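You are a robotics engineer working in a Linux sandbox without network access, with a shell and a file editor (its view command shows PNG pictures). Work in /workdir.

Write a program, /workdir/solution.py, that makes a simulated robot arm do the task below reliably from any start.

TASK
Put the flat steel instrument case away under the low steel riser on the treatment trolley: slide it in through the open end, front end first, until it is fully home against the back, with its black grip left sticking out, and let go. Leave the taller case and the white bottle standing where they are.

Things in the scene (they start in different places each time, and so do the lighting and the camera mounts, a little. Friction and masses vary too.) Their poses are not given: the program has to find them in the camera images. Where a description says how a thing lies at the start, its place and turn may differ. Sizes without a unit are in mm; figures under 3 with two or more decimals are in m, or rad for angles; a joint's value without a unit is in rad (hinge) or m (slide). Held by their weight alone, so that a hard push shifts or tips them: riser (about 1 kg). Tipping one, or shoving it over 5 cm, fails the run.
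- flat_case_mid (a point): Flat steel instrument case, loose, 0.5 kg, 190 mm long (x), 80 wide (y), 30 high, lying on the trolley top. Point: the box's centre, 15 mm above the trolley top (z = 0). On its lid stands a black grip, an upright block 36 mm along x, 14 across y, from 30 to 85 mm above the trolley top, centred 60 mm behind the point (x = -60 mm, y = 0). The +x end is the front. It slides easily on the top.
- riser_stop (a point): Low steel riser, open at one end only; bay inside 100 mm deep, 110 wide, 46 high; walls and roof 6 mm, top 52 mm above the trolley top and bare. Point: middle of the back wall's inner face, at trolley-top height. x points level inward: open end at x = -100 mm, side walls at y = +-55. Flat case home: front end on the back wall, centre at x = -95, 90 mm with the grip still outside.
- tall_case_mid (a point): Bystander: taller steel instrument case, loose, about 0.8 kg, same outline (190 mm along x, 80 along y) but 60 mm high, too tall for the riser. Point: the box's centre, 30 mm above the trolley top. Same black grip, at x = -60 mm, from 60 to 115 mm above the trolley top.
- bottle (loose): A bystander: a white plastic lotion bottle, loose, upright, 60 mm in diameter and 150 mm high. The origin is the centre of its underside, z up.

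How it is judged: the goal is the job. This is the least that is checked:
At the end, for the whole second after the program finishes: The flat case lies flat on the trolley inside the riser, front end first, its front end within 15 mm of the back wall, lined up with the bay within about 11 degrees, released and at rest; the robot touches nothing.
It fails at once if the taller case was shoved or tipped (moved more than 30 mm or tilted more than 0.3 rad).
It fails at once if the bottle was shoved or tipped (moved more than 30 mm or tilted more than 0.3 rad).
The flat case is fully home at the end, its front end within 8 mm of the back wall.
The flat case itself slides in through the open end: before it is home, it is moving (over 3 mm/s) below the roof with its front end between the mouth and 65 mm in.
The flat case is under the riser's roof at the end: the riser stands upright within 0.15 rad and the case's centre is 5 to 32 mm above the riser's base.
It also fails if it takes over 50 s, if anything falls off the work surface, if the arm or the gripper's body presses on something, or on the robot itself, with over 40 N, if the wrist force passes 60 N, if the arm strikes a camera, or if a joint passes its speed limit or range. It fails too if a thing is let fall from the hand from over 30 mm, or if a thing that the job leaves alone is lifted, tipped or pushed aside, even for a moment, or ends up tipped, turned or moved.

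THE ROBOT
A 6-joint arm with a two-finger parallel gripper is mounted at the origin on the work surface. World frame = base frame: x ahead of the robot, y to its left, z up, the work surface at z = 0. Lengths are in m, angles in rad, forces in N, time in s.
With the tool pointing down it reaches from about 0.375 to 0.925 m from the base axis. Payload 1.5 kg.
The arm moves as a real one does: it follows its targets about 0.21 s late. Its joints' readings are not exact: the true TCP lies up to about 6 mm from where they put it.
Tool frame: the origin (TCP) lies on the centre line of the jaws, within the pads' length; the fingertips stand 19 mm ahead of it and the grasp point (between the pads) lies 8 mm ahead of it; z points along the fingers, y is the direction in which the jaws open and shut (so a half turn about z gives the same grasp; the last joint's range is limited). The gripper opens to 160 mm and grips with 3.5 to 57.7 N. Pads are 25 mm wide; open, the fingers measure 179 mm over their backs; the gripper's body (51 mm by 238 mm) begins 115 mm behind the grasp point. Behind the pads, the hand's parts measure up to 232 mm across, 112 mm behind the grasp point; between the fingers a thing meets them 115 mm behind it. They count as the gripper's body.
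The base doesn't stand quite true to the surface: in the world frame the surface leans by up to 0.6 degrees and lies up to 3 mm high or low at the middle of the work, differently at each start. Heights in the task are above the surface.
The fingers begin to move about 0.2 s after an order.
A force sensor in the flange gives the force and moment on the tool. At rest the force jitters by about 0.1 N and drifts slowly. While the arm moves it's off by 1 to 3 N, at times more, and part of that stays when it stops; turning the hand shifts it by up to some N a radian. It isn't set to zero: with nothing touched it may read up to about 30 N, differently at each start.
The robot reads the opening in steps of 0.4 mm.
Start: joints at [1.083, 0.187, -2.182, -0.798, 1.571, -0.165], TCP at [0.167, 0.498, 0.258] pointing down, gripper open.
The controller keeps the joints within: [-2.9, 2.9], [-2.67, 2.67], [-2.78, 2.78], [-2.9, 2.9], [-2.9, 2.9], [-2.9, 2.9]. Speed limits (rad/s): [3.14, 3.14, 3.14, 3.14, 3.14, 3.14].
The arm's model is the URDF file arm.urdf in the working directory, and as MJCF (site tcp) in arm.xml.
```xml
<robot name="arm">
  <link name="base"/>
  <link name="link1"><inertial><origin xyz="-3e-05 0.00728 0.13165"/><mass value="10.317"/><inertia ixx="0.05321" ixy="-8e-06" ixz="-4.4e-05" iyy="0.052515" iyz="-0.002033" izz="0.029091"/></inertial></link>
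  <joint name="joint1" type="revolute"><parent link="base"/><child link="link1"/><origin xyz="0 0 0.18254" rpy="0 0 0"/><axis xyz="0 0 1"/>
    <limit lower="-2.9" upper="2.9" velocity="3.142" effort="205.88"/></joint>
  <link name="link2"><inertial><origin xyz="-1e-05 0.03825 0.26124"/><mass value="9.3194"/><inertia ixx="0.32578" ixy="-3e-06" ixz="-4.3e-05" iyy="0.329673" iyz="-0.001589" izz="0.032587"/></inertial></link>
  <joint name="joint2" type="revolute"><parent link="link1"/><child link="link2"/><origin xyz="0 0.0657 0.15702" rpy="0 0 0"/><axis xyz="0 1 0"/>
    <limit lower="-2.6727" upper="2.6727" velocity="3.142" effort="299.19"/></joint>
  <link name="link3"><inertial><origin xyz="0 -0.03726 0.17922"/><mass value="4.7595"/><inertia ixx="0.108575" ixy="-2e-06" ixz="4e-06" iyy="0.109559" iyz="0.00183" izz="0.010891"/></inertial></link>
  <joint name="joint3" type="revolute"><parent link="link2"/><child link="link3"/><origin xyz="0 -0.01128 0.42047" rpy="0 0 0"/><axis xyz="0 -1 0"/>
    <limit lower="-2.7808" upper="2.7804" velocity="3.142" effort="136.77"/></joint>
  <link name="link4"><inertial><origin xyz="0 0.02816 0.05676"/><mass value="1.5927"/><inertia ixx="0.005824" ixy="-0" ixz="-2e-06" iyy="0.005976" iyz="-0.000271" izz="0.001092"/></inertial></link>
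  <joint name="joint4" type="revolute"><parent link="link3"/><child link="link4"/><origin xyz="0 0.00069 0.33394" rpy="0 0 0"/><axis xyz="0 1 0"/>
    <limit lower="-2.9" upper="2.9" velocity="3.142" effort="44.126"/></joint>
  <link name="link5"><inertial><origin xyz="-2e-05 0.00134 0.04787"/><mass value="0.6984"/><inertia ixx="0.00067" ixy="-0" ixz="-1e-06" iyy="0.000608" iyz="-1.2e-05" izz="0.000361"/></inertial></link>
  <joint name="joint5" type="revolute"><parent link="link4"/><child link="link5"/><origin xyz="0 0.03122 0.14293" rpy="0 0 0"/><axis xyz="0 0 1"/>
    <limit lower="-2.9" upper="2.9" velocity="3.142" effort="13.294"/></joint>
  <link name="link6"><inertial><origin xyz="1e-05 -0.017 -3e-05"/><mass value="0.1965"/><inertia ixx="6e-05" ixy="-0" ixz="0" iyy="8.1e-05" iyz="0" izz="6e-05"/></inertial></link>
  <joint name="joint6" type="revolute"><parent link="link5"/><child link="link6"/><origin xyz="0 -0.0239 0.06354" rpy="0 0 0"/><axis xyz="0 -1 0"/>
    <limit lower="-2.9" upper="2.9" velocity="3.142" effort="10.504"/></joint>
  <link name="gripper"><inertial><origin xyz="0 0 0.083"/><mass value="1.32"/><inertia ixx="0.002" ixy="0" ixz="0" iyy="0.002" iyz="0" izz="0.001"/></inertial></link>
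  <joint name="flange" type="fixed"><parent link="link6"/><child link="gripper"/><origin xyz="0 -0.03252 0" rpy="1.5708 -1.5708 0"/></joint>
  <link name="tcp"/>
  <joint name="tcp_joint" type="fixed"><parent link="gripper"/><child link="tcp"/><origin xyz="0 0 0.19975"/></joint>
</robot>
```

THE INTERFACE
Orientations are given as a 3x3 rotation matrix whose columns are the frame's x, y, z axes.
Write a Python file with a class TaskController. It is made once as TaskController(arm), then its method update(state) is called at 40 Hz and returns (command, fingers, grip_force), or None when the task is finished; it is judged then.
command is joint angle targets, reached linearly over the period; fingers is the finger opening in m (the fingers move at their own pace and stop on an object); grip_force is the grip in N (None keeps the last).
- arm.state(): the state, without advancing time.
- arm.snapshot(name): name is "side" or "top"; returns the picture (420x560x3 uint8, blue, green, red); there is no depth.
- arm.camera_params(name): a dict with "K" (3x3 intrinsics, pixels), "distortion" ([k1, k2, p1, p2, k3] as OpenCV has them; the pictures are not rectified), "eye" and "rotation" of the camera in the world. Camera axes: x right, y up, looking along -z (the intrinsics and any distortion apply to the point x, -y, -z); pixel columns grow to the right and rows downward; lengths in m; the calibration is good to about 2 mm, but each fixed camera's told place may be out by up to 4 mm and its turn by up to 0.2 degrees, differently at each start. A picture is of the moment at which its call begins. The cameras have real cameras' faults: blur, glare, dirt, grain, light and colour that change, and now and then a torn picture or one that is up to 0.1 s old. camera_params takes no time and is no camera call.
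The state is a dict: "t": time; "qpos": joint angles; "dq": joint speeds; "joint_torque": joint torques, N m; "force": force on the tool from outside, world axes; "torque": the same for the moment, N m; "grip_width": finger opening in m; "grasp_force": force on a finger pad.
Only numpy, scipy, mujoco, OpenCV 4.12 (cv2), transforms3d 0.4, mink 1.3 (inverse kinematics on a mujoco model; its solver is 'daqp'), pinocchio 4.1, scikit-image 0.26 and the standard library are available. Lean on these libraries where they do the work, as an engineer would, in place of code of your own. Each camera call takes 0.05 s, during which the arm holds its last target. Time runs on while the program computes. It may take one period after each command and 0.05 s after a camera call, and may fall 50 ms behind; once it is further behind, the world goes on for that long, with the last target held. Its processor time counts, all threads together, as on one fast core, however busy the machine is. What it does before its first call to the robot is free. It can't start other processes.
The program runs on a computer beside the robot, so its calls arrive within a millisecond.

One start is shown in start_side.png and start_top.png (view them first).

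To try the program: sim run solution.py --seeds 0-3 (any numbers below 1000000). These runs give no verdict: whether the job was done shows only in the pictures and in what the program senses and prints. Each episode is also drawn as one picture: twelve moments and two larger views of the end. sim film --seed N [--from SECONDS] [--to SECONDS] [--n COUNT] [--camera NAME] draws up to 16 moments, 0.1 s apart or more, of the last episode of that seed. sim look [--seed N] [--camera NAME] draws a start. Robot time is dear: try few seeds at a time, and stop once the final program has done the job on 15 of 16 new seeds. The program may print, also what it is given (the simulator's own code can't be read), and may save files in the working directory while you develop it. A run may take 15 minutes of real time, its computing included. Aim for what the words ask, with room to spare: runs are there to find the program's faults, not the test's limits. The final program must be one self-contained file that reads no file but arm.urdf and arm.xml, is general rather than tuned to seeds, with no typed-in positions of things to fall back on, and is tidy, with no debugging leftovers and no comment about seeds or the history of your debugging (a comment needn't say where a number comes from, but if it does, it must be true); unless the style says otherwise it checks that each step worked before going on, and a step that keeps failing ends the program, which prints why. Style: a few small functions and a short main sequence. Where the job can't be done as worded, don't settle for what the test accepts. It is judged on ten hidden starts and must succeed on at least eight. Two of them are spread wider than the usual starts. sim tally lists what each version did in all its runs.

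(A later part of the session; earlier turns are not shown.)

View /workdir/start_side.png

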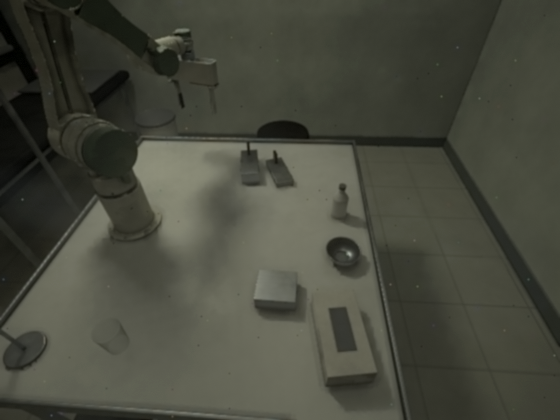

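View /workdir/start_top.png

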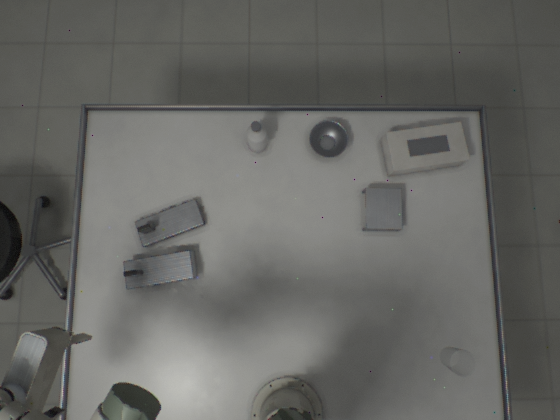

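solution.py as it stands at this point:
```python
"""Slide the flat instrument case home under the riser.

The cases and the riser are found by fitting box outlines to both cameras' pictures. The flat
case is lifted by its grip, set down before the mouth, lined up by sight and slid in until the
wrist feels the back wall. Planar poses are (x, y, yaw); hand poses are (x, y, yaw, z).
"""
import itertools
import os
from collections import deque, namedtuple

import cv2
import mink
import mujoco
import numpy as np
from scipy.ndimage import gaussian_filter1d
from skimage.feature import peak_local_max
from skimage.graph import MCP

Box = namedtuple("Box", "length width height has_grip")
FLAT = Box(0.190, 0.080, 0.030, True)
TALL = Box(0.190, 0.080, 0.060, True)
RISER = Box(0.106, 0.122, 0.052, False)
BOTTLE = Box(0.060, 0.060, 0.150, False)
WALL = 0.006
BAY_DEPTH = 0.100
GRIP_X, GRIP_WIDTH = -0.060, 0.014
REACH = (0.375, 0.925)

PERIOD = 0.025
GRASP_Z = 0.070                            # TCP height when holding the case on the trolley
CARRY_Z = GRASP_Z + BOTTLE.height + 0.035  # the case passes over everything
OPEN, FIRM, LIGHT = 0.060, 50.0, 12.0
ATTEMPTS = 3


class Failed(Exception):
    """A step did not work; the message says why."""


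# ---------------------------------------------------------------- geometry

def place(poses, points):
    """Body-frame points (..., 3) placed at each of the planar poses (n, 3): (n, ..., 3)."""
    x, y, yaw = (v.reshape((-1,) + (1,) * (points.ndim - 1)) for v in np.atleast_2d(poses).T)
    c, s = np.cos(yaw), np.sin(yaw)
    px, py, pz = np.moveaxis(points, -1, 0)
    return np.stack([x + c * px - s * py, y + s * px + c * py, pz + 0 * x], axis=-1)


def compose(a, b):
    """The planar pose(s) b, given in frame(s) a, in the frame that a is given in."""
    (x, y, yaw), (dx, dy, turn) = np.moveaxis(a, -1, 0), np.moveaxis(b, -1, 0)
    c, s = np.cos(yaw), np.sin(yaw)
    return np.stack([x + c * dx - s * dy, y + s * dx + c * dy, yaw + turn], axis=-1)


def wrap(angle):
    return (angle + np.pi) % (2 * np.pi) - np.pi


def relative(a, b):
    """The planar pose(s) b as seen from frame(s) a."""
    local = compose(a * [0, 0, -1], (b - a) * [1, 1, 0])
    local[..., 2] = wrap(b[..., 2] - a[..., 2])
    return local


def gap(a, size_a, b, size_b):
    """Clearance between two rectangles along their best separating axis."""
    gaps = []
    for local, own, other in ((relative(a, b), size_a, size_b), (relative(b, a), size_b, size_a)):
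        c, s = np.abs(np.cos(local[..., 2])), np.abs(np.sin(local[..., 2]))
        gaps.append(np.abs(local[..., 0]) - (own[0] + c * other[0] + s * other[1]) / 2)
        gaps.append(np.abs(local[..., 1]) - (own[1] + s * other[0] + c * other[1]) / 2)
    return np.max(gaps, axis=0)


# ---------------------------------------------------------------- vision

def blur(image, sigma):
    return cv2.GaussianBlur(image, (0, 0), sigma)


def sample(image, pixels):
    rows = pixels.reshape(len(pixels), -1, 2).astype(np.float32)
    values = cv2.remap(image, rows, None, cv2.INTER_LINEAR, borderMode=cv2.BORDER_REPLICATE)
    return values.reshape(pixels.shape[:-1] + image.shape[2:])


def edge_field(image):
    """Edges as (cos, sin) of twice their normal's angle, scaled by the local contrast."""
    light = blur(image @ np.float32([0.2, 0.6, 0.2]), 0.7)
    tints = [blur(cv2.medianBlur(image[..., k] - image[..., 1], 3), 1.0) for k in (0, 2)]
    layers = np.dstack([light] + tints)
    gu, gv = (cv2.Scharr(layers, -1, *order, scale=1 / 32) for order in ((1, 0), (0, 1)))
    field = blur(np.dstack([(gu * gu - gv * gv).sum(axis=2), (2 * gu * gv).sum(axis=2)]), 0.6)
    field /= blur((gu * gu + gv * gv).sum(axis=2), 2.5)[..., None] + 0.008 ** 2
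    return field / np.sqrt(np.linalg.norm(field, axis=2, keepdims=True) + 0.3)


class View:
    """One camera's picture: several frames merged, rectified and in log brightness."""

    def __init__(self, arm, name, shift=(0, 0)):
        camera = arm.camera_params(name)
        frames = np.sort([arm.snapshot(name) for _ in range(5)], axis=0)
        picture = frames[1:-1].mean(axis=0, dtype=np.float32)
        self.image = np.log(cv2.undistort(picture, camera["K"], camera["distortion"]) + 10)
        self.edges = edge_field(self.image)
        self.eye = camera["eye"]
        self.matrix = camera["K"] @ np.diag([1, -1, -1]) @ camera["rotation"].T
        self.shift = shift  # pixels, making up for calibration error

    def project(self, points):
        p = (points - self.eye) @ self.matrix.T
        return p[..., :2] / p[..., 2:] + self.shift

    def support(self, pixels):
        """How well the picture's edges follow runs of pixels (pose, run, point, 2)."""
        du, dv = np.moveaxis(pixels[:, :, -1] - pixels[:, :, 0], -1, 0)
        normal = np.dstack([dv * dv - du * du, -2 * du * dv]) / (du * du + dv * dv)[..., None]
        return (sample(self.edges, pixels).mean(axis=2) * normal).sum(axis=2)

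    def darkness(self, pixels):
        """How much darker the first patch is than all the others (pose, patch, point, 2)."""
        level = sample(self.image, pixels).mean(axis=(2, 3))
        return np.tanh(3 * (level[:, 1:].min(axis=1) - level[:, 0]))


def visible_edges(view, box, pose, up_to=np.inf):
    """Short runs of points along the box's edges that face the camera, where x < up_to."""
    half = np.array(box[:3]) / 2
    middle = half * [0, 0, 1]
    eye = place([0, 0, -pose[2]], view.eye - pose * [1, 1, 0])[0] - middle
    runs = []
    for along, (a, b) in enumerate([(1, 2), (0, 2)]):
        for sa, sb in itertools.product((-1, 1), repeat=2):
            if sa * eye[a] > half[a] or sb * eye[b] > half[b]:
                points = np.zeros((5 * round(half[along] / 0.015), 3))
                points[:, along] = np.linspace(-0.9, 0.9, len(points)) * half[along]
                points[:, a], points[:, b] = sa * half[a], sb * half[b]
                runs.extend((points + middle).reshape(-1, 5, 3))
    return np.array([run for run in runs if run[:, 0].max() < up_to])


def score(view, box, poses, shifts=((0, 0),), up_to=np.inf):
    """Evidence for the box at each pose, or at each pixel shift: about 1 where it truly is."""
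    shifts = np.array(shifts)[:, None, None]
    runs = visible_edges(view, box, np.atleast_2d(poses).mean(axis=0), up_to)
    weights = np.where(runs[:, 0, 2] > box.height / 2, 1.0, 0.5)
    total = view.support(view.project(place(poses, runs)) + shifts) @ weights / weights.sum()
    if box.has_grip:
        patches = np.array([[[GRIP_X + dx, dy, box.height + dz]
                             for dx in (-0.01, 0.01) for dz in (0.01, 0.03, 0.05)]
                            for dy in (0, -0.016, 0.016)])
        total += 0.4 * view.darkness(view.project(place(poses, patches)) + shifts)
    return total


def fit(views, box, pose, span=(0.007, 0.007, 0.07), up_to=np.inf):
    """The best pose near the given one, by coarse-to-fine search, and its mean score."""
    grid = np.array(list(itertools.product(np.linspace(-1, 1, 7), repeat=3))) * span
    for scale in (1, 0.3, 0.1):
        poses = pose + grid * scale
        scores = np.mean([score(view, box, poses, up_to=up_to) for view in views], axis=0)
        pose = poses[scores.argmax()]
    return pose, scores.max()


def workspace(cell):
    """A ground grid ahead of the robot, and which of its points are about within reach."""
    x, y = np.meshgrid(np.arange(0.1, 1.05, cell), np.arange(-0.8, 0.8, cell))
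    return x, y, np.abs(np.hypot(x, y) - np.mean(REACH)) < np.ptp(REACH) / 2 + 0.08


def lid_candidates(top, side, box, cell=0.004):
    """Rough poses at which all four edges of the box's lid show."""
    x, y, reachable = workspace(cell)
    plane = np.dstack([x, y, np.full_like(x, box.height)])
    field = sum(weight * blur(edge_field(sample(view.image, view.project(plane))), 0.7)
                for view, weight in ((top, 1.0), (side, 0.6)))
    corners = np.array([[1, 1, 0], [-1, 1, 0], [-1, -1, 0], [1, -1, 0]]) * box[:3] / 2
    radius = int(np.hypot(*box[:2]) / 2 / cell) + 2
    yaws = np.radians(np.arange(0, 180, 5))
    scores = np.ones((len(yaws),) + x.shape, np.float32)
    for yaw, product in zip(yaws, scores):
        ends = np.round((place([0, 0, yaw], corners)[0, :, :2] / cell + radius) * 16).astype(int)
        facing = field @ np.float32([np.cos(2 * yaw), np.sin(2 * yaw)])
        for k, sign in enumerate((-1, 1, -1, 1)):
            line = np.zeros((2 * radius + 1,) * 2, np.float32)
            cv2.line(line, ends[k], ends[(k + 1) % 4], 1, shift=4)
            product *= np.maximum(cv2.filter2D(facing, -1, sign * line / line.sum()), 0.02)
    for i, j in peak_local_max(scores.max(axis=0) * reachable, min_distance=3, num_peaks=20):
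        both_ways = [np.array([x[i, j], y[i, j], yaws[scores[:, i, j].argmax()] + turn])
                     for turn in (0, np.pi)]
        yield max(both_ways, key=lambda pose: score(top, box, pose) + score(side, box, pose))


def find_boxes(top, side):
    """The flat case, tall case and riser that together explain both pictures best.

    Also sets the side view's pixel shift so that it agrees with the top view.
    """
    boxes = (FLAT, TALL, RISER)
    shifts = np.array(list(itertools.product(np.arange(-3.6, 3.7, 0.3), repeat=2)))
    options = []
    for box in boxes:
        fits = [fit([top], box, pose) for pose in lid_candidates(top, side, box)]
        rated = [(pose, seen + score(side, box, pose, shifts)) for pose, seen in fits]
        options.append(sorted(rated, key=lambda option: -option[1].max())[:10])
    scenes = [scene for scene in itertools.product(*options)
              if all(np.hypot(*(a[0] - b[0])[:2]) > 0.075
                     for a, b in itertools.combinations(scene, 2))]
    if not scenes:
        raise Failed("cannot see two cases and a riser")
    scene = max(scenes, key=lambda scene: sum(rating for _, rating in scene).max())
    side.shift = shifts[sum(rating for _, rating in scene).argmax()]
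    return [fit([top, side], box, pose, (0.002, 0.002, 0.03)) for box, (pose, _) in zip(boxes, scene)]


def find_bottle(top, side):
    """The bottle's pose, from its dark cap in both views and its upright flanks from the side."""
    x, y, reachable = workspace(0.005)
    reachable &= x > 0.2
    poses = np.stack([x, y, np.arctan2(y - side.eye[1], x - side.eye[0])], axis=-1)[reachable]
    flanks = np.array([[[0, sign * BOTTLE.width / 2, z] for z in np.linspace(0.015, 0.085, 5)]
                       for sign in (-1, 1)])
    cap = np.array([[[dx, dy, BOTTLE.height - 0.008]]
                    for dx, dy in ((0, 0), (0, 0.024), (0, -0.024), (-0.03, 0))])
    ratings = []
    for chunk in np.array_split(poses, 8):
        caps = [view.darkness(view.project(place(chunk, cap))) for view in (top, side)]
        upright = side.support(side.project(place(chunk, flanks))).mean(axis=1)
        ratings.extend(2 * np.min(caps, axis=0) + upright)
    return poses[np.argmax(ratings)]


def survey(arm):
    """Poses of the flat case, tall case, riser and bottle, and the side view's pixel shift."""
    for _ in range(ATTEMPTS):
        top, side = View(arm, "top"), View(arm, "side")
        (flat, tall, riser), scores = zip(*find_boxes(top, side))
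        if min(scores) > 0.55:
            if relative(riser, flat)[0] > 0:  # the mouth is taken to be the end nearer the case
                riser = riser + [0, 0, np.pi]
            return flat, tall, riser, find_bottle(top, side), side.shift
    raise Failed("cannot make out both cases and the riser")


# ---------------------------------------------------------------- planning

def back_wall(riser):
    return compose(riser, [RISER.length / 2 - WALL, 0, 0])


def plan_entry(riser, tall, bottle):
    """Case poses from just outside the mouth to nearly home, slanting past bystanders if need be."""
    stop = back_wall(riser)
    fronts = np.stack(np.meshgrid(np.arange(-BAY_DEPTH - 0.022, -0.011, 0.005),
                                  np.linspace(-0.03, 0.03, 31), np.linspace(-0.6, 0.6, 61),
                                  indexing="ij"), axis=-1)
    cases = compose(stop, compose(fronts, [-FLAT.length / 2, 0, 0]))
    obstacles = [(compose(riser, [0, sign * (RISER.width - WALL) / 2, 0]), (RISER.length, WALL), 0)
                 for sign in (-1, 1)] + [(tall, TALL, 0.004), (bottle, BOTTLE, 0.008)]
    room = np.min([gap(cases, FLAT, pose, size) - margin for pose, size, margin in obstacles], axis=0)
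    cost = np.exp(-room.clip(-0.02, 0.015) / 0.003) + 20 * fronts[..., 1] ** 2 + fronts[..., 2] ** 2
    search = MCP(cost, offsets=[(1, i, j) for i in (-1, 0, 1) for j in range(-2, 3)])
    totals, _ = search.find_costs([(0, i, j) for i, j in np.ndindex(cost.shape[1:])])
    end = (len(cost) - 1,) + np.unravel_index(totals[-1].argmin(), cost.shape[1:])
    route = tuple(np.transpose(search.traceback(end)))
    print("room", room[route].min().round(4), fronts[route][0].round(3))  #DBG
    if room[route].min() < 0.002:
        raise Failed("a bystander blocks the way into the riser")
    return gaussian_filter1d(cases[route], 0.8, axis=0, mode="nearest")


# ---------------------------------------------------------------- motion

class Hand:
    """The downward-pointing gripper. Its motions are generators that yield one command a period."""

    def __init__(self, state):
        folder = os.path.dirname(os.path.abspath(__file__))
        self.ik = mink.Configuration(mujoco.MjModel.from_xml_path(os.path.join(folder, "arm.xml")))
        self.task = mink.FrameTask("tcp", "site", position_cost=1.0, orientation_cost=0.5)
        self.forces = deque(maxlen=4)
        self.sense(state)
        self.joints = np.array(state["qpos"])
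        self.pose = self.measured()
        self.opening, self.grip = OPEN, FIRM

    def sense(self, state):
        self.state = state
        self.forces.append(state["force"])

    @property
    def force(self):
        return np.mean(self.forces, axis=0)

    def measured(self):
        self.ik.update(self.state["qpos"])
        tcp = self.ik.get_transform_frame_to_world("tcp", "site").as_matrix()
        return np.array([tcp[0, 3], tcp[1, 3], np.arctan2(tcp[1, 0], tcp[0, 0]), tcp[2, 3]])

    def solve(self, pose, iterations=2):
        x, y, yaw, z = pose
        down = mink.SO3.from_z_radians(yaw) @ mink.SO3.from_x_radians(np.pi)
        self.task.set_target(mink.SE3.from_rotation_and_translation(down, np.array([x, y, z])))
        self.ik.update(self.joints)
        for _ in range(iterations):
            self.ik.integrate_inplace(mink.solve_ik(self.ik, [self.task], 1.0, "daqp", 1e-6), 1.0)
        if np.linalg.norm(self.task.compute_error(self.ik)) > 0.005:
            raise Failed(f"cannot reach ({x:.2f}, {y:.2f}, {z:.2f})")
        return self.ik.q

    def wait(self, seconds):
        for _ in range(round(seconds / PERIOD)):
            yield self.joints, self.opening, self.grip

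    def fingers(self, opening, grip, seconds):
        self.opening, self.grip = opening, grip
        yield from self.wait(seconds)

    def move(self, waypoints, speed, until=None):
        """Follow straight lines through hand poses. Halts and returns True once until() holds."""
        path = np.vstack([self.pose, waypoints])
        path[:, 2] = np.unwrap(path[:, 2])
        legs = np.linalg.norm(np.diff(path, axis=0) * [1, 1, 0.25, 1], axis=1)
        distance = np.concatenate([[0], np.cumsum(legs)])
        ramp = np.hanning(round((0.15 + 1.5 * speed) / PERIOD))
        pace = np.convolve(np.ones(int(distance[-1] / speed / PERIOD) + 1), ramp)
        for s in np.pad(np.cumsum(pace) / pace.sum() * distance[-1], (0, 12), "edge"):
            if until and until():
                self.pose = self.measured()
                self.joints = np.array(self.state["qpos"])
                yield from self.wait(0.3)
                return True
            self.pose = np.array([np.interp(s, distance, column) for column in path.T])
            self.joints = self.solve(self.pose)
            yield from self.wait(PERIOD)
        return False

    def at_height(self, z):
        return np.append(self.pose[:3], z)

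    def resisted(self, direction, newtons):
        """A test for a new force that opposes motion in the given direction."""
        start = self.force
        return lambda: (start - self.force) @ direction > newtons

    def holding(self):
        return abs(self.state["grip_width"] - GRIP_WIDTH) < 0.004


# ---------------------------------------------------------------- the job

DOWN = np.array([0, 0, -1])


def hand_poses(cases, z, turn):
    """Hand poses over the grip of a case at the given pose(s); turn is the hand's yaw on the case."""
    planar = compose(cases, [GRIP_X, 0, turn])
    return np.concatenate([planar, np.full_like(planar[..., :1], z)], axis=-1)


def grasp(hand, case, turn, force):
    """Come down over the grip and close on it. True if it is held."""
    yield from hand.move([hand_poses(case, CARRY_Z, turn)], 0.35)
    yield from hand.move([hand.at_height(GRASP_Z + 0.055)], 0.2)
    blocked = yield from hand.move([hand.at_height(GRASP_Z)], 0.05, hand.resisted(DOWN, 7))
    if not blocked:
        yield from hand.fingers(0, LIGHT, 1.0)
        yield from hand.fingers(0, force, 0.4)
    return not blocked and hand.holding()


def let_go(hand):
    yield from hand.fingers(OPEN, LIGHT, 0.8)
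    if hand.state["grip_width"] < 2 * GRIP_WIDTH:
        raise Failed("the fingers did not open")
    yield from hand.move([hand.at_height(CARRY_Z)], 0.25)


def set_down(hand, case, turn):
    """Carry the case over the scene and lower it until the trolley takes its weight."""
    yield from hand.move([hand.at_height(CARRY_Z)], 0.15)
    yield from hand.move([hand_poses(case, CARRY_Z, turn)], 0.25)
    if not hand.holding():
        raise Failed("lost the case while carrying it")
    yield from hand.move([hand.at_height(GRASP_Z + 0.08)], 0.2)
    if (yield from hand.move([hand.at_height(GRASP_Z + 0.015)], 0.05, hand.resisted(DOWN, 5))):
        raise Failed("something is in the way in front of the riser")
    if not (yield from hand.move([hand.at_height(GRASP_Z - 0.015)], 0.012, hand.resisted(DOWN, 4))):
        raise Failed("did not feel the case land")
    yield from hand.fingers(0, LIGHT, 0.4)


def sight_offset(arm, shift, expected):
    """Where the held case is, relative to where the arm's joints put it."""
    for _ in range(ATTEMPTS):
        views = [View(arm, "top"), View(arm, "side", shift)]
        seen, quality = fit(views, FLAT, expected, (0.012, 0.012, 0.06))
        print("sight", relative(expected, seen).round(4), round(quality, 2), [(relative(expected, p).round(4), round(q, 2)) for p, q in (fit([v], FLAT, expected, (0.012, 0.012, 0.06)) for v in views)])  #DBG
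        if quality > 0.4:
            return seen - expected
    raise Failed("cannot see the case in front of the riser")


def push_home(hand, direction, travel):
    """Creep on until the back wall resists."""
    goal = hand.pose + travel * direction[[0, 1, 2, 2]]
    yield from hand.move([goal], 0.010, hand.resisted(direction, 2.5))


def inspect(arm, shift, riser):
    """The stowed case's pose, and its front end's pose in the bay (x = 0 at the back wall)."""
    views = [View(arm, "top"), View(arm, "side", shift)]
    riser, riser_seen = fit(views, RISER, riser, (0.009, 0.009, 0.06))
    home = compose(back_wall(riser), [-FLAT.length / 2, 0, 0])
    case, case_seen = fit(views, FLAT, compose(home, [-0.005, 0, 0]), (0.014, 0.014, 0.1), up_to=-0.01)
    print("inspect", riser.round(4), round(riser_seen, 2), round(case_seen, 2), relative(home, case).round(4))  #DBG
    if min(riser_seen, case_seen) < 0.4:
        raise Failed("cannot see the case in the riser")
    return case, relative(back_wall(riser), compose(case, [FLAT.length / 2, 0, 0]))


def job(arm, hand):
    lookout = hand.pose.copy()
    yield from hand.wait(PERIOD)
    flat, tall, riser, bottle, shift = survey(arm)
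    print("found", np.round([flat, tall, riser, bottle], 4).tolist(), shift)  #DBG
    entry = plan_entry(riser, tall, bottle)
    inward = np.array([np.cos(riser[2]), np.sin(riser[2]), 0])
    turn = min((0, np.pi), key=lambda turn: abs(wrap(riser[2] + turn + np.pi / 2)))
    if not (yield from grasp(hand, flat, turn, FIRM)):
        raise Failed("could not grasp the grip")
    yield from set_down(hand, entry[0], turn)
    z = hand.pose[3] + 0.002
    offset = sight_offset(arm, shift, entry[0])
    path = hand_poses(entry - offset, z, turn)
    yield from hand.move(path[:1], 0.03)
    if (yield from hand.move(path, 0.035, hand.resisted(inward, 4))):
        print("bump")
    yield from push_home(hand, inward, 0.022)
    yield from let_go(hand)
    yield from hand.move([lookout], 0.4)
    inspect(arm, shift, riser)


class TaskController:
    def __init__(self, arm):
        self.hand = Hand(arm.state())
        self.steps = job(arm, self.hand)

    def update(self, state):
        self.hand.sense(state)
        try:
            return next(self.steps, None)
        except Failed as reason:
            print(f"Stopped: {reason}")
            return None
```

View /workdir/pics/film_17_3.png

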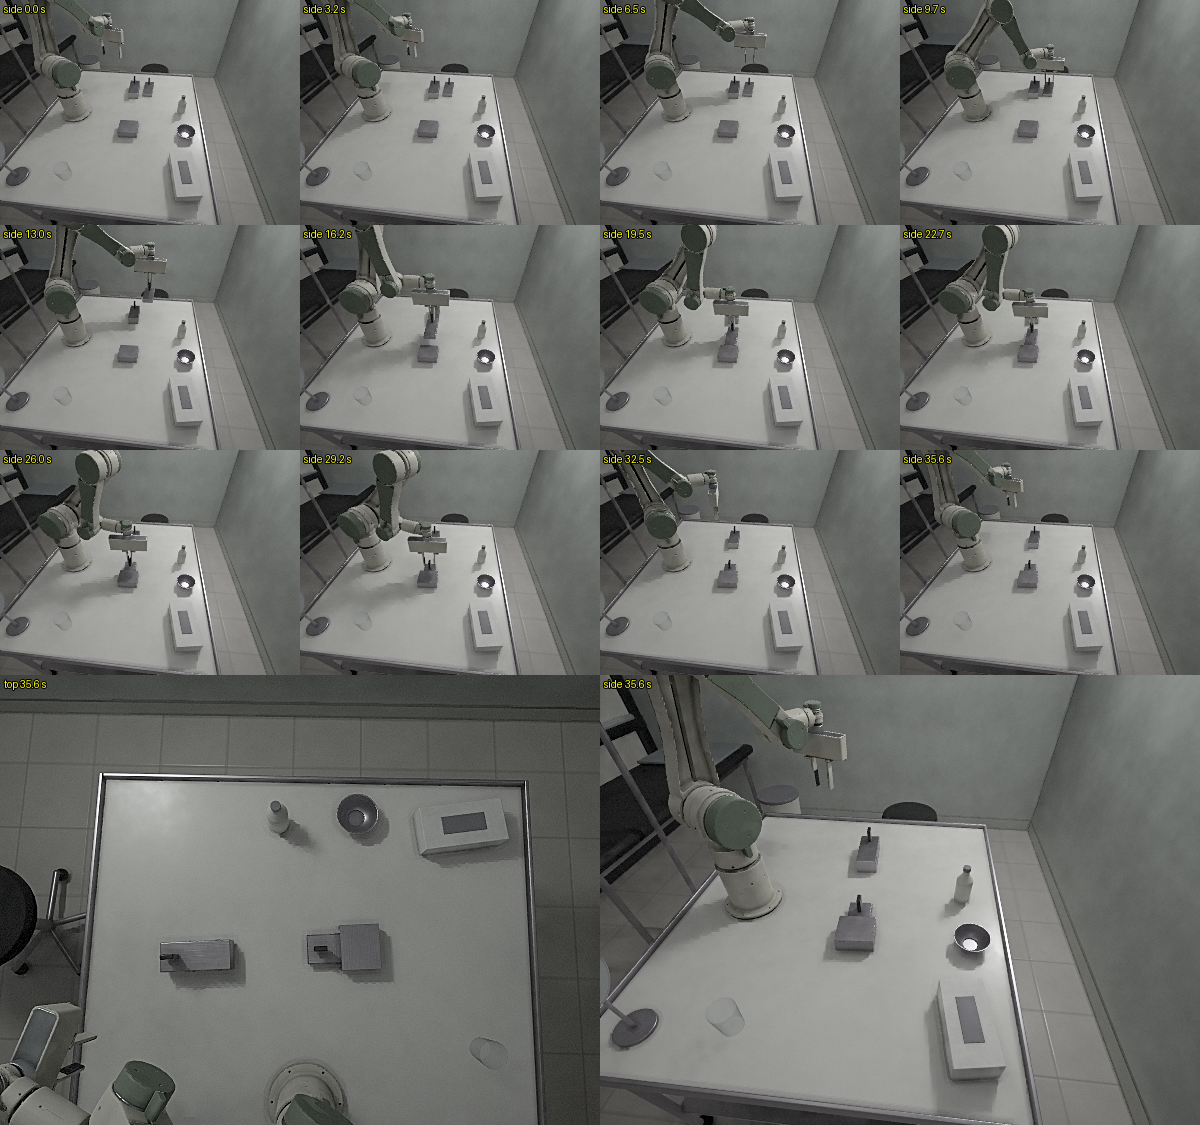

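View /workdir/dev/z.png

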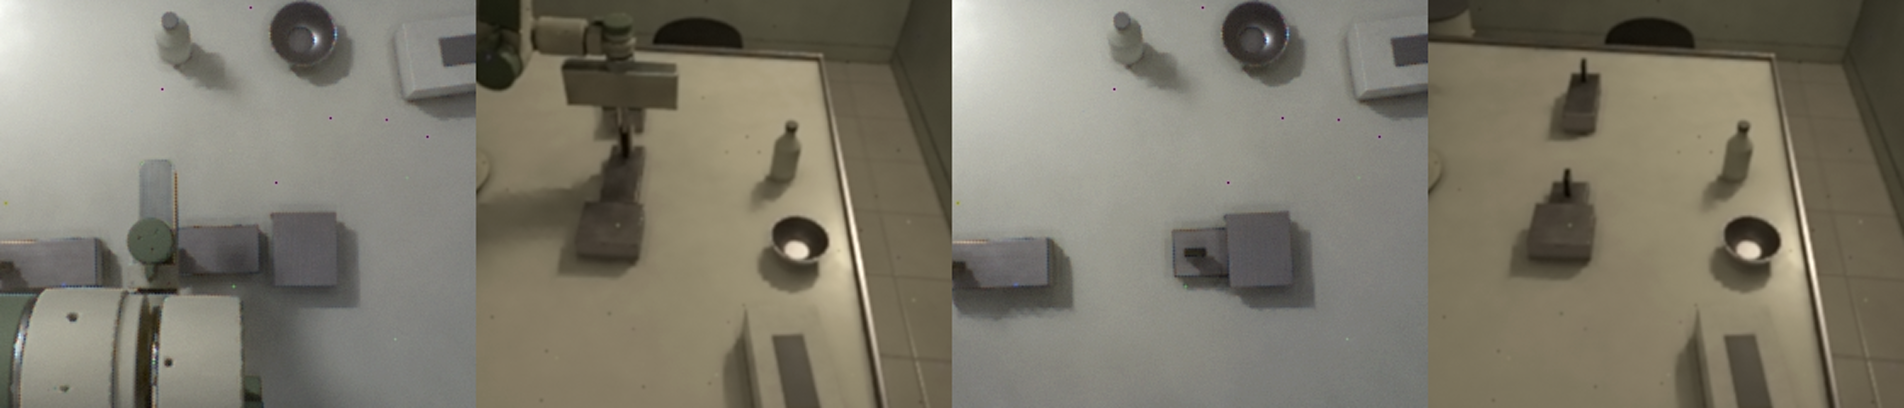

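```bash
cd /workdir; cat > dev/t5.py <<'E'
import sys,pickle,time,glob; sys.path.insert(0,'.')
from solution import *
np.set_printoptions(precision=2,suppress=True,linewidth=200)
class A:
    def __init__(s,d): s.d=d; s.i=0
    def camera_params(s,n): return s.d[n+'_p']
    def snapshot(s,n): s.i+=1; return s.d[n][s.i%5]
SH=[(-1.2,0),(1.2,2.7),(-.9,0),(.3,1.8),(.3,-.3),(-.6,1.2),(1.2,-1.2),(-.9,.3),(0,1.5),(-2.4,.3),(0,-.9),(1.2,.9),(-2.1,-.3),(-1.5,.3),(-.3,1.8),(-.3,.9)]
def ring(r,z):
    a=np.linspace(0,2*np.pi,8,endpoint=False)[:,None]+[-.2,0,.2]
    return np.dstack([r*np.cos(a),r*np.sin(a),z+0*a])
def flanks(r,z0,z1): return np.array([[[0,s*r,z] for z in np.linspace(z0,z1,5)] for s in(-1,1)])
for s in range(16):
    a=A(pickle.load(open(f'dev/cap/s{s}.pkl','rb'))); top,side=View(a,'top'),View(a,'side',SH[s])
    x,y,ok=workspace(0.004); F=[]
    for c in np.array_split(np.stack([x,y],-1)[ok],8):
        P={v:np.c_[c,np.arctan2(c[:,1]-v.eye[1],c[:,0]-v.eye[0])] for v in(top,side)}
        sup=lambda v,r:v.support(v.project(place(P[v],r)))
        F.append(np.c_[sup(top,ring(.013,.15)).mean(1),sup(top,flanks(.03,.015,.085)).min(1),sup(side,flanks(.03,.015,.085)).min(1),sup(side,flanks(.013,.128,.148)).min(1),sup(top,ring(.03,.09)).mean(1)])
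    F=np.vstack(F); xy=np.stack([x,y],-1)[ok]
    out=f'{s} '
    for w in ([2,0,1,1,0],[2,.5,1,1,1],[1,1,1,1,1]):
        t=F@w; i=t.argmax(); far=np.hypot(*(xy-xy[i]).T)>.04
        out+=f'{xy[i]} {t[i]:.2f}/{t[far].max():.2f} | '
    print(out,F[i])
E
python dev/t5.py
```

```text
0 [0.79 0.04] 4.04/1.39 | [0.79 0.04] 4.64/1.42 | [0.79 0.04] 4.05/1.56 |  [0.92 0.66 1.04 1.17 0.27]
1 [0.78 0.02] 3.14/1.45 | [0.78 0.02] 3.94/2.05 | [0.78 0.02] 3.57/1.75 |  [0.59 0.44 0.81 1.05 0.68]
2 [0.8  0.07] 3.69/1.75 | [0.8  0.07] 4.21/1.52 | [0.8  0.07] 3.57/1.71 |  [0.77 0.26 1.24 0.92 0.38]
3 [0.77 0.09] 3.76/1.41 | [0.77 0.09] 4.62/1.73 | [0.77 0.09] 4.30/1.95 |  [0.71 0.78 1.19 1.15 0.47]
4 [0.76 0.1 ] 2.88/1.41 | [0.76 0.1 ] 3.32/1.97 | [0.76 0.1 ] 2.66/1.60 |  [0.74 0.3  0.75 0.57 0.31]
5 [0.75 0.1 ] 3.30/1.22 | [0.75 0.11] 3.97/1.58 | [0.75 0.11] 3.67/1.91 |  [0.53 0.46 1.08 1.09 0.51]
6 [0.78 0.09] 3.63/1.59 | [0.78 0.09] 4.38/1.85 | [0.78 0.09] 3.70/1.65 |  [1.03 0.71 0.75 0.83 0.39]
7 [0.74 0.04] 3.11/1.42 | [0.74 0.04] 4.16/1.67 | [0.74 0.04] 4.08/1.73 |  [0.69 1.24 0.67 1.05 0.43]
8 [0.74 0.05] 2.25/1.55 | [0.74 0.04] 2.66/1.65 | [0.74 0.04] 2.22/1.70 |  [0.72 0.56 0.17 0.43 0.35]
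9 [0.76 0.14] 3.62/1.51 | [0.76 0.14] 4.38/1.77 | [0.76 0.14] 4.01/1.58 |  [0.7  0.66 1.01 1.21 0.43]
10 [0.77 0.09] 3.56/1.56 | [0.77 0.09] 4.41/2.22 | [0.77 0.09] 3.92/1.63 |  [0.83 0.68 0.8  1.1  0.5 ]
11 [ 0.76 -0.11] 1.83/1.82 | [0.74 0.01] 2.38/2.28 | [0.74 0.01] 1.76/1.59 |  [ 0.85  0.62  0.12 -0.    0.17]
12 [0.73 0.05] 2.84/1.28 | [0.73 0.05] 3.43/1.58 | [0.73 0.05] 2.80/1.85 |  [0.81 0.37 0.39 0.77 0.47]
13 [0.74 0.06] 4.15/1.59 | [0.74 0.06] 4.92/1.95 | [0.74 0.06] 4.36/1.84 |  [0.86 0.59 1.3  1.14 0.47]
14 [0.75 0.08] 2.40/1.37 | [0.75 0.07] 3.02/1.54 | [0.75 0.07] 2.60/1.59 |  [0.74 0.63 0.05 0.72 0.46]
15 [0.81 0.02] 2.38/1.43 | [0.81 0.02] 3.30/1.63 | [0.81 0.02] 3.11/1.86 |  [0.61 0.86 0.07 1.08 0.49]
```

```bash
cd /workdir; python - <<'E'
s=open('solution.py').read()
def between(a,b,new):
    global s
    i=s.index(a); j=s.index(b,i); s=s[:i]+new+s[j:]
def rep(a,b):
    global s
    assert a in s,a
    s=s.replace(a,b)
rep("OPEN, FIRM, LIGHT = 0.060, 50.0, 12.0\n","OPEN = 0.060\nFIRM, LIGHT = 55.0, 12.0                   # held lightly, the case tips onto the trolley\n")
rep("WALL = 0.006\n","CAP_RADIUS = 0.013\nWALL = 0.006\n")
rep("REACH = (0.375, 0.925)\n","REACH = (0.375, 0.925)\nWHOLE, FRONT, REAR = (-1, 1), (0, 1), (-1, -0.01)  # stretches of a box along its x axis\n")
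between("def visible_edges","    half =",'''def visible_edges(view, box, pose, part):
    """Short runs of points along the edges of a part of the box that face the camera."""
''')
rep("if run[:, 0].max() < up_to]","if part[0] < run[:, 0].mean() < part[1]]")
rep("def score(view, box, poses, shifts=((0, 0),), up_to=np.inf):","def score(view, box, poses, part=WHOLE, shifts=((0, 0),)):")
rep("mean(axis=0), up_to)","mean(axis=0), part)")
rep("    if box.has_grip:\n","    if box.has_grip and part[0] < GRIP_X:\n")
rep("def fit(views, box, pose, span=(0.007, 0.007, 0.07), up_to=np.inf):","def fit(views, box, pose, span, parts=(WHOLE, WHOLE)):")
rep("[score(view, box, poses, up_to=up_to) for view in views], axis=0)","[score(view, box, poses, part) for view, part in zip(views, parts)], axis=0)")
rep("        fits = [fit([top], box, pose) for pose in lid_candidates(top, side, box)]","        fits = [fit([top], box, pose, (0.007, 0.007, 0.07))\n                for pose in lid_candidates(top, side, box)]")
rep("score(side, box, pose, shifts))","score(side, box, pose, shifts=shifts))")
between("def find_bottle","def survey",'''def find_bottle(top, side):
    """The bottle's pose, from the rims and flanks of its body and of its dark cap."""
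    def rim(radius, z):
        angles = np.arange(8)[:, None] * np.pi / 4 + [-0.2, 0, 0.2]
        return np.dstack([radius * np.cos(angles), radius * np.sin(angles), z + 0 * angles])

    def flanks(radius, low, high):
        return np.linspace([[0, -radius, low], [0, radius, low]],
                           [[0, -radius, high], [0, radius, high]], 5, axis=1)

    def rate(spots):
        def pixels(view, points):
            bearings = np.arctan2(*(spots - view.eye[:2]).T[::-1])
            return view.project(place(np.column_stack([spots, bearings]), points))
        radius, height = BOTTLE.width / 2, BOTTLE.height
        cap = np.array([[[0, dy, height - 0.008]] for dy in (0, -0.024, 0.024)])
        return (2 * top.support(pixels(top, rim(CAP_RADIUS, height))).mean(axis=1)
                + top.support(pixels(top, rim(radius, 0.09))).mean(axis=1)
                + side.support(pixels(side, flanks(radius, 0.015, 0.085))).min(axis=1)
                + side.support(pixels(side, flanks(CAP_RADIUS, height - 0.02, height))).min(axis=1)
                + np.minimum(*(view.darkness(pixels(view, cap)) for view in (top, side))))

    x, y, reachable = workspace(0.004)
    spots = np.dstack([x, y])[reachable]
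    ratings = np.concatenate([rate(chunk) for chunk in np.array_split(spots, 8)])
    print("bottle", ratings.max().round(2), ratings[np.hypot(*(spots - spots[ratings.argmax()]).T) > .04].max().round(2))  #DBG
    return np.append(spots[ratings.argmax()], 0)


''')
rep("        self.forces = deque(maxlen=4)\n","        self.forces, self.moments = deque(maxlen=4), deque(maxlen=16)\n")
rep('''        self.forces.append(state["force"])\n''','''        self.forces.append(state["force"])\n        self.moments.append(state["torque"])\n''')
between("    def resisted","    def holding",'''    def supported(self, newtons):
        """A test for a new upward force on the hand."""
        start = self.force[2]
        return lambda: self.force[2] - start > newtons

    def bumped(self, direction, moment):
        """A test for the held case meeting something while it travels in a level direction.

        The riser slides under a few newtons, which shows far more clearly as a sudden
        pitching moment at the wrist than as a force.
        """
        axis = np.cross([0, 0, -1], -direction)

        def test():
            pitch = np.array(self.moments) @ axis
            return pitch[-2:].mean() - pitch[:6].mean() > moment
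        return test

''')
between("DOWN = np","class TaskController",'''def hand_poses(cases, z):
    """Hand poses over the grip of a case at the given pose(s)."""
    planar = compose(cases, [GRIP_X, 0, 0])
    return np.concatenate([planar, np.full_like(planar[..., :1], z)], axis=-1)


def heading(pose):
    return np.array([np.cos(pose[2]), np.sin(pose[2]), 0])


def look(arm, shift):
    return View(arm, "top"), View(arm, "side", shift)


def grasp(hand, case, force):
    """Come down over the grip and close on it. True if it is held."""
    yield from hand.move([hand_poses(case, CARRY_Z)], 0.45)
    yield from hand.move([hand.at_height(GRASP_Z + 0.055)], 0.25)
    if (yield from hand.move([hand.at_height(GRASP_Z)], 0.06, hand.supported(7))):
        return False
    yield from hand.fingers(0, LIGHT, 0.8)
    yield from hand.fingers(0, force, 0.35)
    return hand.holding()


def let_go(hand, lookout):
    """Open the fingers, rise, and move out of the cameras' way."""
    yield from hand.fingers(OPEN, LIGHT, 0.7)
    if hand.state["grip_width"] < 2 * GRIP_WIDTH:
        raise Failed("the fingers did not open")
    yield from hand.move([hand.at_height(CARRY_Z)], 0.3)
    yield from hand.move([lookout], 0.45)


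def set_down(hand, case):
    """Carry the case over the scene and lower it until the trolley takes its weight."""
    yield from hand.move([hand.at_height(CARRY_Z)], 0.2)
    yield from hand.move([hand_poses(case, CARRY_Z)], 0.3)
    if not hand.holding():
        raise Failed("lost the case while carrying it")
    yield from hand.move([hand.at_height(GRASP_Z + 0.08)], 0.2)
    if (yield from hand.move([hand.at_height(GRASP_Z + 0.012)], 0.06, hand.supported(6))):
        raise Failed("something is in the way in front of the riser")
    if not (yield from hand.move([hand.at_height(GRASP_Z - 0.018)], 0.012, hand.supported(4))):
        raise Failed("did not feel the case land")
    hand.grip = LIGHT
    yield from hand.move([hand.at_height(hand.pose[3] + 0.002)], 0.02)


def sight_offset(arm, hand, shift):
    """Where the cameras see the held case, less where the arm's joints put it."""
    expected = compose(hand.pose[:3], [-GRIP_X, 0, 0])
    for _ in range(ATTEMPTS):
        views = look(arm, shift)  #DBG
        seen, quality = fit(views, FLAT, expected, (0.012, 0.012, 0.05), (FRONT, WHOLE))
        print("sight", relative(expected, seen).round(4), round(quality, 2), [(relative(expected, p).round(4).tolist(), round(float(q), 2)) for p, q in (fit([v], FLAT, expected, (0.012, 0.012, 0.05), [pt]) for v, pt in zip(views, (FRONT, WHOLE)))])  #DBG
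        if quality > 0.45:
            return seen - expected
    raise Failed("cannot see the case in front of the riser")


def slide_in(arm, hand, shift, riser, tall, bottle):
    """Slide the case to just short of the back wall, backing out to try again if it catches.

    Returns the riser's latest pose.
    """
    for _ in range(ATTEMPTS):
        entry = plan_entry(riser, tall, bottle) - sight_offset(arm, hand, shift)
        path = hand_poses(entry, hand.pose[3])
        yield from hand.move(path[:1], 0.03)
        if not (yield from hand.move(path, 0.04, hand.bumped(heading(riser), 0.35))):
            return riser
        print("bump", hand.state["t"])  #DBG
        passed = np.linalg.norm(path[:, :2] - hand.pose[:2], axis=1).argmin()
        yield from hand.move(path[passed::-1], 0.06)
        riser, _ = fit(look(arm, shift), RISER, riser, (0.01, 0.01, 0.1))
    raise Failed("the case keeps catching on the way in")


def push_home(hand, riser, travel):
    """Creep on until the back wall is felt, or for the given travel at most."""
    inward = heading(riser)
    goal = hand.pose + travel * np.append(inward, 0)
    p0 = hand.pose  #DBG
    felt = yield from hand.move([goal], 0.010, hand.bumped(inward, 0.2))
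    print("wall", felt, np.linalg.norm((hand.pose - p0)[:2]).round(4), round(hand.state["t"], 2))  #DBG


def inspect(arm, shift, riser):
    """The stowed case's pose, and how far its front end is from the back wall."""
    for _ in range(ATTEMPTS):
        views = look(arm, shift)
        bay, bay_quality = fit(views, RISER, riser, (0.007, 0.007, 0.06))
        home = compose(back_wall(bay), [-FLAT.length / 2, 0, 0])
        case, case_quality = fit(views, FLAT, compose(home, [-0.005, 0, 0]),
                                 (0.012, 0.012, 0.1), (REAR, REAR))
        print("inspect riser moved", relative(riser, bay).round(4), round(bay_quality, 2), round(case_quality, 2), "case", relative(home, case).round(4))  #DBG
        if min(bay_quality, case_quality) > 0.45:
            return case, -relative(home, case)[0]
    raise Failed("cannot see the case in the riser")


def job(arm, hand):
    lookout = hand.pose
    yield from hand.wait(PERIOD)
    for _ in range(ATTEMPTS):
        flat, tall, riser, bottle, shift = survey(arm)
        print("found", np.round([flat, tall, riser, bottle], 3).tolist(), shift)  #DBG
        entry = plan_entry(riser, tall, bottle)
        if (yield from grasp(hand, flat, FIRM)):
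            break
        yield from let_go(hand, lookout)
    else:
        raise Failed("could not grasp the case's grip")

    yield from set_down(hand, entry[0])
    riser = yield from slide_in(arm, hand, shift, riser, tall, bottle)
    yield from push_home(hand, riser, CREEP + 0.008)
    yield from let_go(hand, lookout)

    case, short = inspect(arm, shift, riser)
    if short > HOME_TOLERANCE:
        if not (yield from grasp(hand, case, LIGHT)):
            raise Failed("could not grasp the case again to push it home")
        yield from push_home(hand, riser, short + 0.005)
        yield from let_go(hand, lookout)
        case, short = inspect(arm, shift, riser)
    if short > HOME_TOLERANCE:
        raise Failed(f"the case stays {short * 1000:.0f} mm short of the back wall")
    print("The case is home.")


''')
rep("ATTEMPTS = 3\n","CREEP = 0.012                              # the last stretch to the back wall is taken slowly\nHOME_TOLERANCE = 0.005\nATTEMPTS = 3\n")
rep("np.arange(-BAY_DEPTH - 0.022, -0.011, 0.005)","np.linspace(-BAY_DEPTH - 0.022, -CREEP, 23)")
rep("    route = tuple(np.transpose(search.traceback(end)))\n","    route = tuple(np.transpose(search.traceback(end)))\n")
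rep('''    return gaussian_filter1d(cases[route], 0.8, axis=0, mode="nearest")''','''    fronts = fronts[route]
    fronts[:, 1:] = gaussian_filter1d(fronts[:, 1:], 0.8, axis=0, mode="nearest")
    return compose(stop, compose(fronts, [-FLAT.length / 2, 0, 0]))''')
open('solution.py','w').write(s)
E
OMP_NUM_THREADS=1 python dev/t4.py 'dev/cap/s*.pkl' | grep -E 'bottle|pkl' | sed 's/sh.* b/ b/'
python - <<'E'
import sys; sys.path.insert(0,'/workdir')
from solution import *
h=Hand({'qpos':np.array([1.083,.187,-2.182,-.798,1.571,-.165]),'force':np.zeros(3),'torque':np.zeros(3)}); print(h.pose)
q0=h.joints; p0=h.pose
for p in [(.25,.55,-1.57+.8),(.25,.55,-1.57-.8),(.8,.45,-1.57+.8),(.8,.45,-1.57-.8),(.35,.0,-1.57+.5),(.35,.0,-1.57-.5),(.35,-.3,-1.57+.5),(.35,-.3,-1.57-.5),(.65,-.3,-1.57-.5)]:
    h.joints=q0;h.pose=p0
    try:
        Q=np.array([c[0] for c in itertools.chain(h.move([[*p,CARRY_Z]],.45),h.move([[*p,GRASP_Z]],.25))]); print(p,Q[-1].round(2),(np.abs(np.diff(Q,axis=0)).max(0)/.025/3.14).round(2),np.abs(Q).max(0).round(2))
    except Failed as e: print(p,e)
E
```

```text
bottle 4.17 1.46
bottle 3.77 1.47
bottle 2.48 1.5
bottle 4.23 1.27
bottle 4.88 1.61
bottle 4.35 1.86
bottle 4.79 1.72
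bottle 5.35 2.09
bottle 5.14 1.28
bottle 4.48 1.69
bottle 4.36 1.44
bottle 3.72 1.76
bottle 4.81 1.75
bottle 4.57 1.54
bottle 2.45 1.29
bottle 3.59 2.0
dev/cap/s0.pkl t3.5 0.6 0.1  b[0.792 0.044]
dev/cap/s1.pkl t3.4 0.6 0.1  b[0.784 0.02 ]
dev/cap/s2.pkl t3.5 0.6 0.1  b[0.796 0.068]
dev/cap/s3.pkl t3.4 0.6 0.1  b[0.768 0.092]
dev/cap/s4.pkl t3.5 0.6 0.1  b[0.756 0.096]
dev/cap/s5.pkl t3.6 0.6 0.1  b[0.752 0.108]
dev/cap/s6.pkl t3.5 0.6 0.1  b[0.784 0.088]
dev/cap/s7.pkl t3.5 0.6 0.1  b[0.744 0.04 ]
dev/cap/s8.pkl t3.4 0.6 0.1  b[0.744 0.044]
dev/cap/s9.pkl t3.4 0.6 0.1  b[0.76  0.136]
dev/cap/s10.pkl t3.4 0.6 0.1  b[0.772 0.092]
dev/cap/s11.pkl t3.4 0.6 0.1  b[0.74  0.008]
dev/cap/s12.pkl t3.4 0.6 0.1  b[0.732 0.052]
dev/cap/s13.pkl t3.4 0.6 0.1  b[0.74 0.06]
dev/cap/s14.pkl t3.4 0.6 0.1  b[0.748 0.076]
dev/cap/s15.pkl t3.4 0.6 0.1  b[0.812 0.016]
[0.16631686 0.49778457 1.24799633 0.25735207]
(0.25, 0.55, -0.77) [ 1.    0.76 -2.07 -1.26  1.57  1.77] [0.02 0.19 0.08 0.23 0.   0.54] [1.08 0.76 2.18 1.26 1.57 1.77]
(0.25, 0.55, -2.37) cannot reach (0.25, 0.55, 0.26)
(0.8, 0.45, -0.77) [ 0.42  1.28 -0.71 -0.42  1.57  1.19] [0.17 0.23 0.46 0.23 0.   0.28] [1.08 1.28 2.18 0.8  1.57 1.19]
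(0.8, 0.45, -2.37) cannot reach (0.68, 0.46, 0.26)
(0.35, 0.0, -1.07) cannot reach (0.35, 0.00, 0.16)
(0.35, 0.0, -2.0700000000000003) cannot reach (0.29, 0.17, 0.26)
(0.35, -0.3, -1.07) [-0.9   0.71 -2.51 -1.65  1.57  0.17] [0.43 0.31 0.22 0.36 0.   0.16] [1.08 0.71 2.71 1.65 1.57 0.17]
(0.35, -0.3, -2.0700000000000003) cannot reach (0.27, 0.06, 0.26)
(0.65, -0.3, -2.0700000000000003) cannot reach (0.43, 0.06, 0.26)
```

```bash
cd /workdir; python - <<'E'
from solution import *
h=Hand({'qpos':np.array([0,.8,-2.182,-1.4,1.571,-1.5]),'force':np.zeros(3),'torque':np.zeros(3)})
q0=h.joints
for z in (.05,.07,.12,.16,.2,.255):
    h.joints=q0; h.joints=h.solve([.45,0,1.57,z],30)
    for r in np.arange(.45,.1,-.002):
        try:
            h.joints=h.solve([r,0,1.57,z],5)
            if h.joints[2]<-2.77: break
        except Failed: break
    print(z,round(r,3),h.joints.round(2))
E
```

```text
0.05 0.376 [-0.23  0.94 -2.77 -2.14  1.57 -1.8 ]
0.07 0.378 [-0.23  0.82 -2.77 -2.02  1.57 -1.8 ]
0.12 0.374 [-0.23  0.51 -2.78 -1.71  1.57 -1.8 ]
0.16 0.36 [-0.24  0.24 -2.77 -1.45  1.57 -1.81]
0.2 0.332 [-0.26 -0.06 -2.77 -1.14  1.57 -1.83]
0.255 0.102 [-1.01 -1.64 -2.57  0.64  1.57 -2.58]
```

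```bash
cd /workdir; python - <<'E'
s=open('solution.py').read()
def between(a,b,new):
    global s
    i=s.index(a); j=s.index(b,i); s=s[:i]+new+s[j:]
def rep(a,b):
    global s
    assert a in s,a
    s=s.replace(a,b)
rep("    cost = np.exp(-room","    grips = compose(cases, [GRIP_X, 0, 0])\n    room = np.minimum(room, np.hypot(grips[..., 0], grips[..., 1]) - REACH[0] - 0.002)\n    cost = np.exp(-room")
rep('"a bystander blocks the way into the riser"','"there is no clear way into the riser within reach"')
rep('''"""Case poses from just outside the mouth to nearly home, slanting past bystanders if need be."""''','''"""Case poses from just outside the mouth to nearly home.

    The way is straight unless it has to slant to clear a bystander or to stay within reach.
    """''')
rep("        self.forces, self.moments =","        self.limits = [mink.ConfigurationLimit(self.ik.model, min_distance_from_limits=0.008)]\n        self.forces, self.moments =")
rep("        self.opening, self.grip = OPEN, FIRM\n","        self.opening, self.grip = OPEN, FIRM\n        self.turn = 0.0  # the hand's yaw on the case: 0 or pi\n")
rep('''            self.ik.integrate_inplace(mink.solve_ik(self.ik, [self.task], 1.0, "daqp", 1e-6), 1.0)
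''','''            step = mink.solve_ik(self.ik, [self.task], 1.0, "daqp", 1e-6, limits=self.limits)
            self.ik.integrate_inplace(step, 1.0)
''')
rep("def solve(self, pose, iterations=2)","def solve(self, pose)"); rep("range(iterations)","range(2)")
between("    def move(","    def supported",'''    def move(self, waypoints, speed, until=None):
        """Pass through hand poses, arcing about the base. Halts and returns True once until() holds."""
        x, y, yaw, z = np.vstack([self.pose, waypoints]).T
        path = np.array([np.hypot(x, y), np.arctan2(y, x), np.unwrap(yaw), z])
        legs = np.linalg.norm(np.diff([x, y, 0.25 * path[2], z]), axis=0)
        distance = np.append(0, np.cumsum(legs))
        ramp = np.hanning(round((0.15 + 1.5 * speed) / PERIOD))
        pace = np.convolve(np.ones(int(distance[-1] / speed / PERIOD) + 1), ramp)
        for s in np.pad(np.cumsum(pace) / pace.sum() * distance[-1], (0, SETTLE_STEPS), "edge"):
            if until and until():
                self.pose, self.joints = self.measured(), np.array(self.state["qpos"])
                yield from self.wait(SETTLE_STEPS * PERIOD)
                return True
            radius, bearing, yaw, z = (np.interp(s, distance, row) for row in path)
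            self.pose = np.array([radius * np.cos(bearing), radius * np.sin(bearing), yaw, z])
            self.joints = self.solve(self.pose)
            yield from self.wait(PERIOD)
        return False

    def at_height(self, z):
        return np.append(self.pose[:3], z)

    def over(self, cases, z):
        """The hand pose(s) over the grip of a case at the given pose(s)."""
        return np.insert(compose(cases, [GRIP_X, 0, self.turn]), 3, z, axis=-1)

    def held_case(self):
        return compose(self.pose[:3] - [0, 0, self.turn], [-GRIP_X, 0, 0])

''')
rep("PERIOD = 0.025\n","PERIOD = 0.025\nSETTLE_STEPS = 12                          # the arm follows its targets late\n")
between("def hand_poses","def heading","")
rep("hand_poses(","hand.over(")
rep("expected = compose(hand.pose[:3], [-GRIP_X, 0, 0])","expected = hand.held_case()")
rep('''True if it is held."""\n''','''True if it is held."""\n    hand.turn = min((0, np.pi), key=lambda turn: abs(wrap(case[2] + turn - hand.pose[2])))\n''')
rep("axis = np.cross([0, 0, -1], -direction)","axis = np.cross([0, 0, 1], direction)")
open('solution.py','w').write(s)
E
cat solution.py dev/tail.py > dbg.py; rm dev/log/*; sim run dbg.py --seeds 12; sim run dbg.py --seeds 8-10
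```

```text
seed 12: ran (32.18 s, 3.66 s of it while the program computed)
  peaks (forces smoothed over 0.04 s; joint_speed as a share of its limit): {'wrist_N': 8.03, 'joint_speed': 0.33}
  printed:
    bottle 4.27 1.24
    found [[0.558, 0.377, 4.798], [0.46, 0.203, 4.909], [0.524, -0.078, 4.594], [0.732, 0.052, 0.0]] [-2.1 -0.3]
    room 0.0091 [-0.122  0.01  -0.16 ]
    room 0.0091 [-0.122  0.01  -0.16 ]
    sight [-0.0015  0.0008  0.0117] 1.19 [([-0.0014, 0.0004, 0.005], 1.28), ([0.0004, 0.003, 0.04], 1.17)]
    wall True 0.013 25.73
    inspect riser moved [ 0.001  -0.0001  0.002 ] 0.93 1.02 case [-0.0001  0.003   0.0267]
    The case is home.
    /workdir/dev/log/214927568.pkl
seed 12 drawn, picture: /workdir/pics/film_18_12.png
1 run
seed 8: ran (31.41 s, 3.48 s of it while the program computed)
  peaks (forces smoothed over 0.04 s; joint_speed as a share of its limit): {'wrist_N': 10.5, 'joint_speed': 0.49}
  printed:
    bottle 2.48 1.6
    found [[0.424, 0.285, 4.697], [0.604, 0.244, 4.343], [0.405, -0.217, 4.824], [0.744, 0.044, 0.0]] [-2.22044605e-15  1.50000000e+00]
    room 0.0136 [-0.122  0.006 -0.04 ]
    room 0.0136 [-0.122  0.006 -0.04 ]
    sight [-0.0039 -0.0046  0.0167] 1.18 [([-0.0039, -0.0046, 0.0233], 1.24), ([-0.002, -0.0055, 0.01], 1.13)]
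    wall True 0.0105 24.78
    inspect riser moved [-0.0005 -0.0002 -0.006 ] 0.96 0.89 case [0.0009 0.0026 0.0167]
    The case is home.
    /workdir/dev/log/214959118.pkl
seed 9: ran (44.13 s, 3.38 s of it while the program computed)
  peaks (forces smoothed over 0.04 s; joint_speed as a share of its limit): {'wrist_N': 7.24, 'joint_speed': 0.46}
  printed:
    bottle 4.76 1.76
    found [[0.521, 0.433, 5.245], [0.625, 0.242, 4.198], [0.573, -0.122, 4.829], [0.76, 0.136, 0.0]] [-2.4  0.3]
    room 0.0141 [-0.122 -0.004  0.08 ]
    room 0.0141 [-0.122 -0.004  0.08 ]
    sight [-0.0043  0.0029 -0.0217] 1.05 [([-0.0039, 0.0007, 0.0033], 1.1), ([-0.0112, 0.0054, 0.0183], 1.15)]
    wall True 0.0097 25.15
    inspect riser moved [ 0.0019 -0.0002 -0.006 ] 0.96 1.11 case [-0.005  -0.0004  0.0333]
    wall True 0.0002 37.55
    inspect riser moved [ 0.0019 -0.0002 -0.006 ] 0.96 1.08 case [-0.0047  0.0024  0.0333]
    The case is home.
    /workdir/dev/log/214968248.pkl
seed 10: ran (32.04 s, 3.24 s of it while the program computed)
  peaks (forces smoothed over 0.04 s; joint_speed as a share of its limit): {'wrist_N': 7.67, 'joint_speed': 0.35}
  printed:
    bottle 4.13 1.31
    found [[0.547, 0.403, 4.914], [0.413, 0.207, 4.434], [0.512, -0.203, 4.562], [0.772, 0.092, 0.0]] [-0.6 -0.9]
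    room 0.015 [-0.122  0.     0.   ]
    room 0.015 [-0.122  0.     0.   ]
    sight [-0.002  -0.0027  0.0017] 0.98 [([-0.0019, -0.0035, 0.005], 1.0), ([-0.004, -0.0002, 0.05], 1.02)]
    wall True 0.013 25.37
    inspect riser moved [0.003  0.0007 0.01  ] 0.89 0.88 case [-0.0017  0.0053  0.03  ]
    The case is home.
    /workdir/dev/log/214960206.pkl
seed 8 drawn, picture: /workdir/pics/film_21_8.png
seed 9 drawn, picture: /workdir/pics/film_21_9.png
seed 10 drawn, picture: /workdir/pics/film_21_10.png
3 run
```

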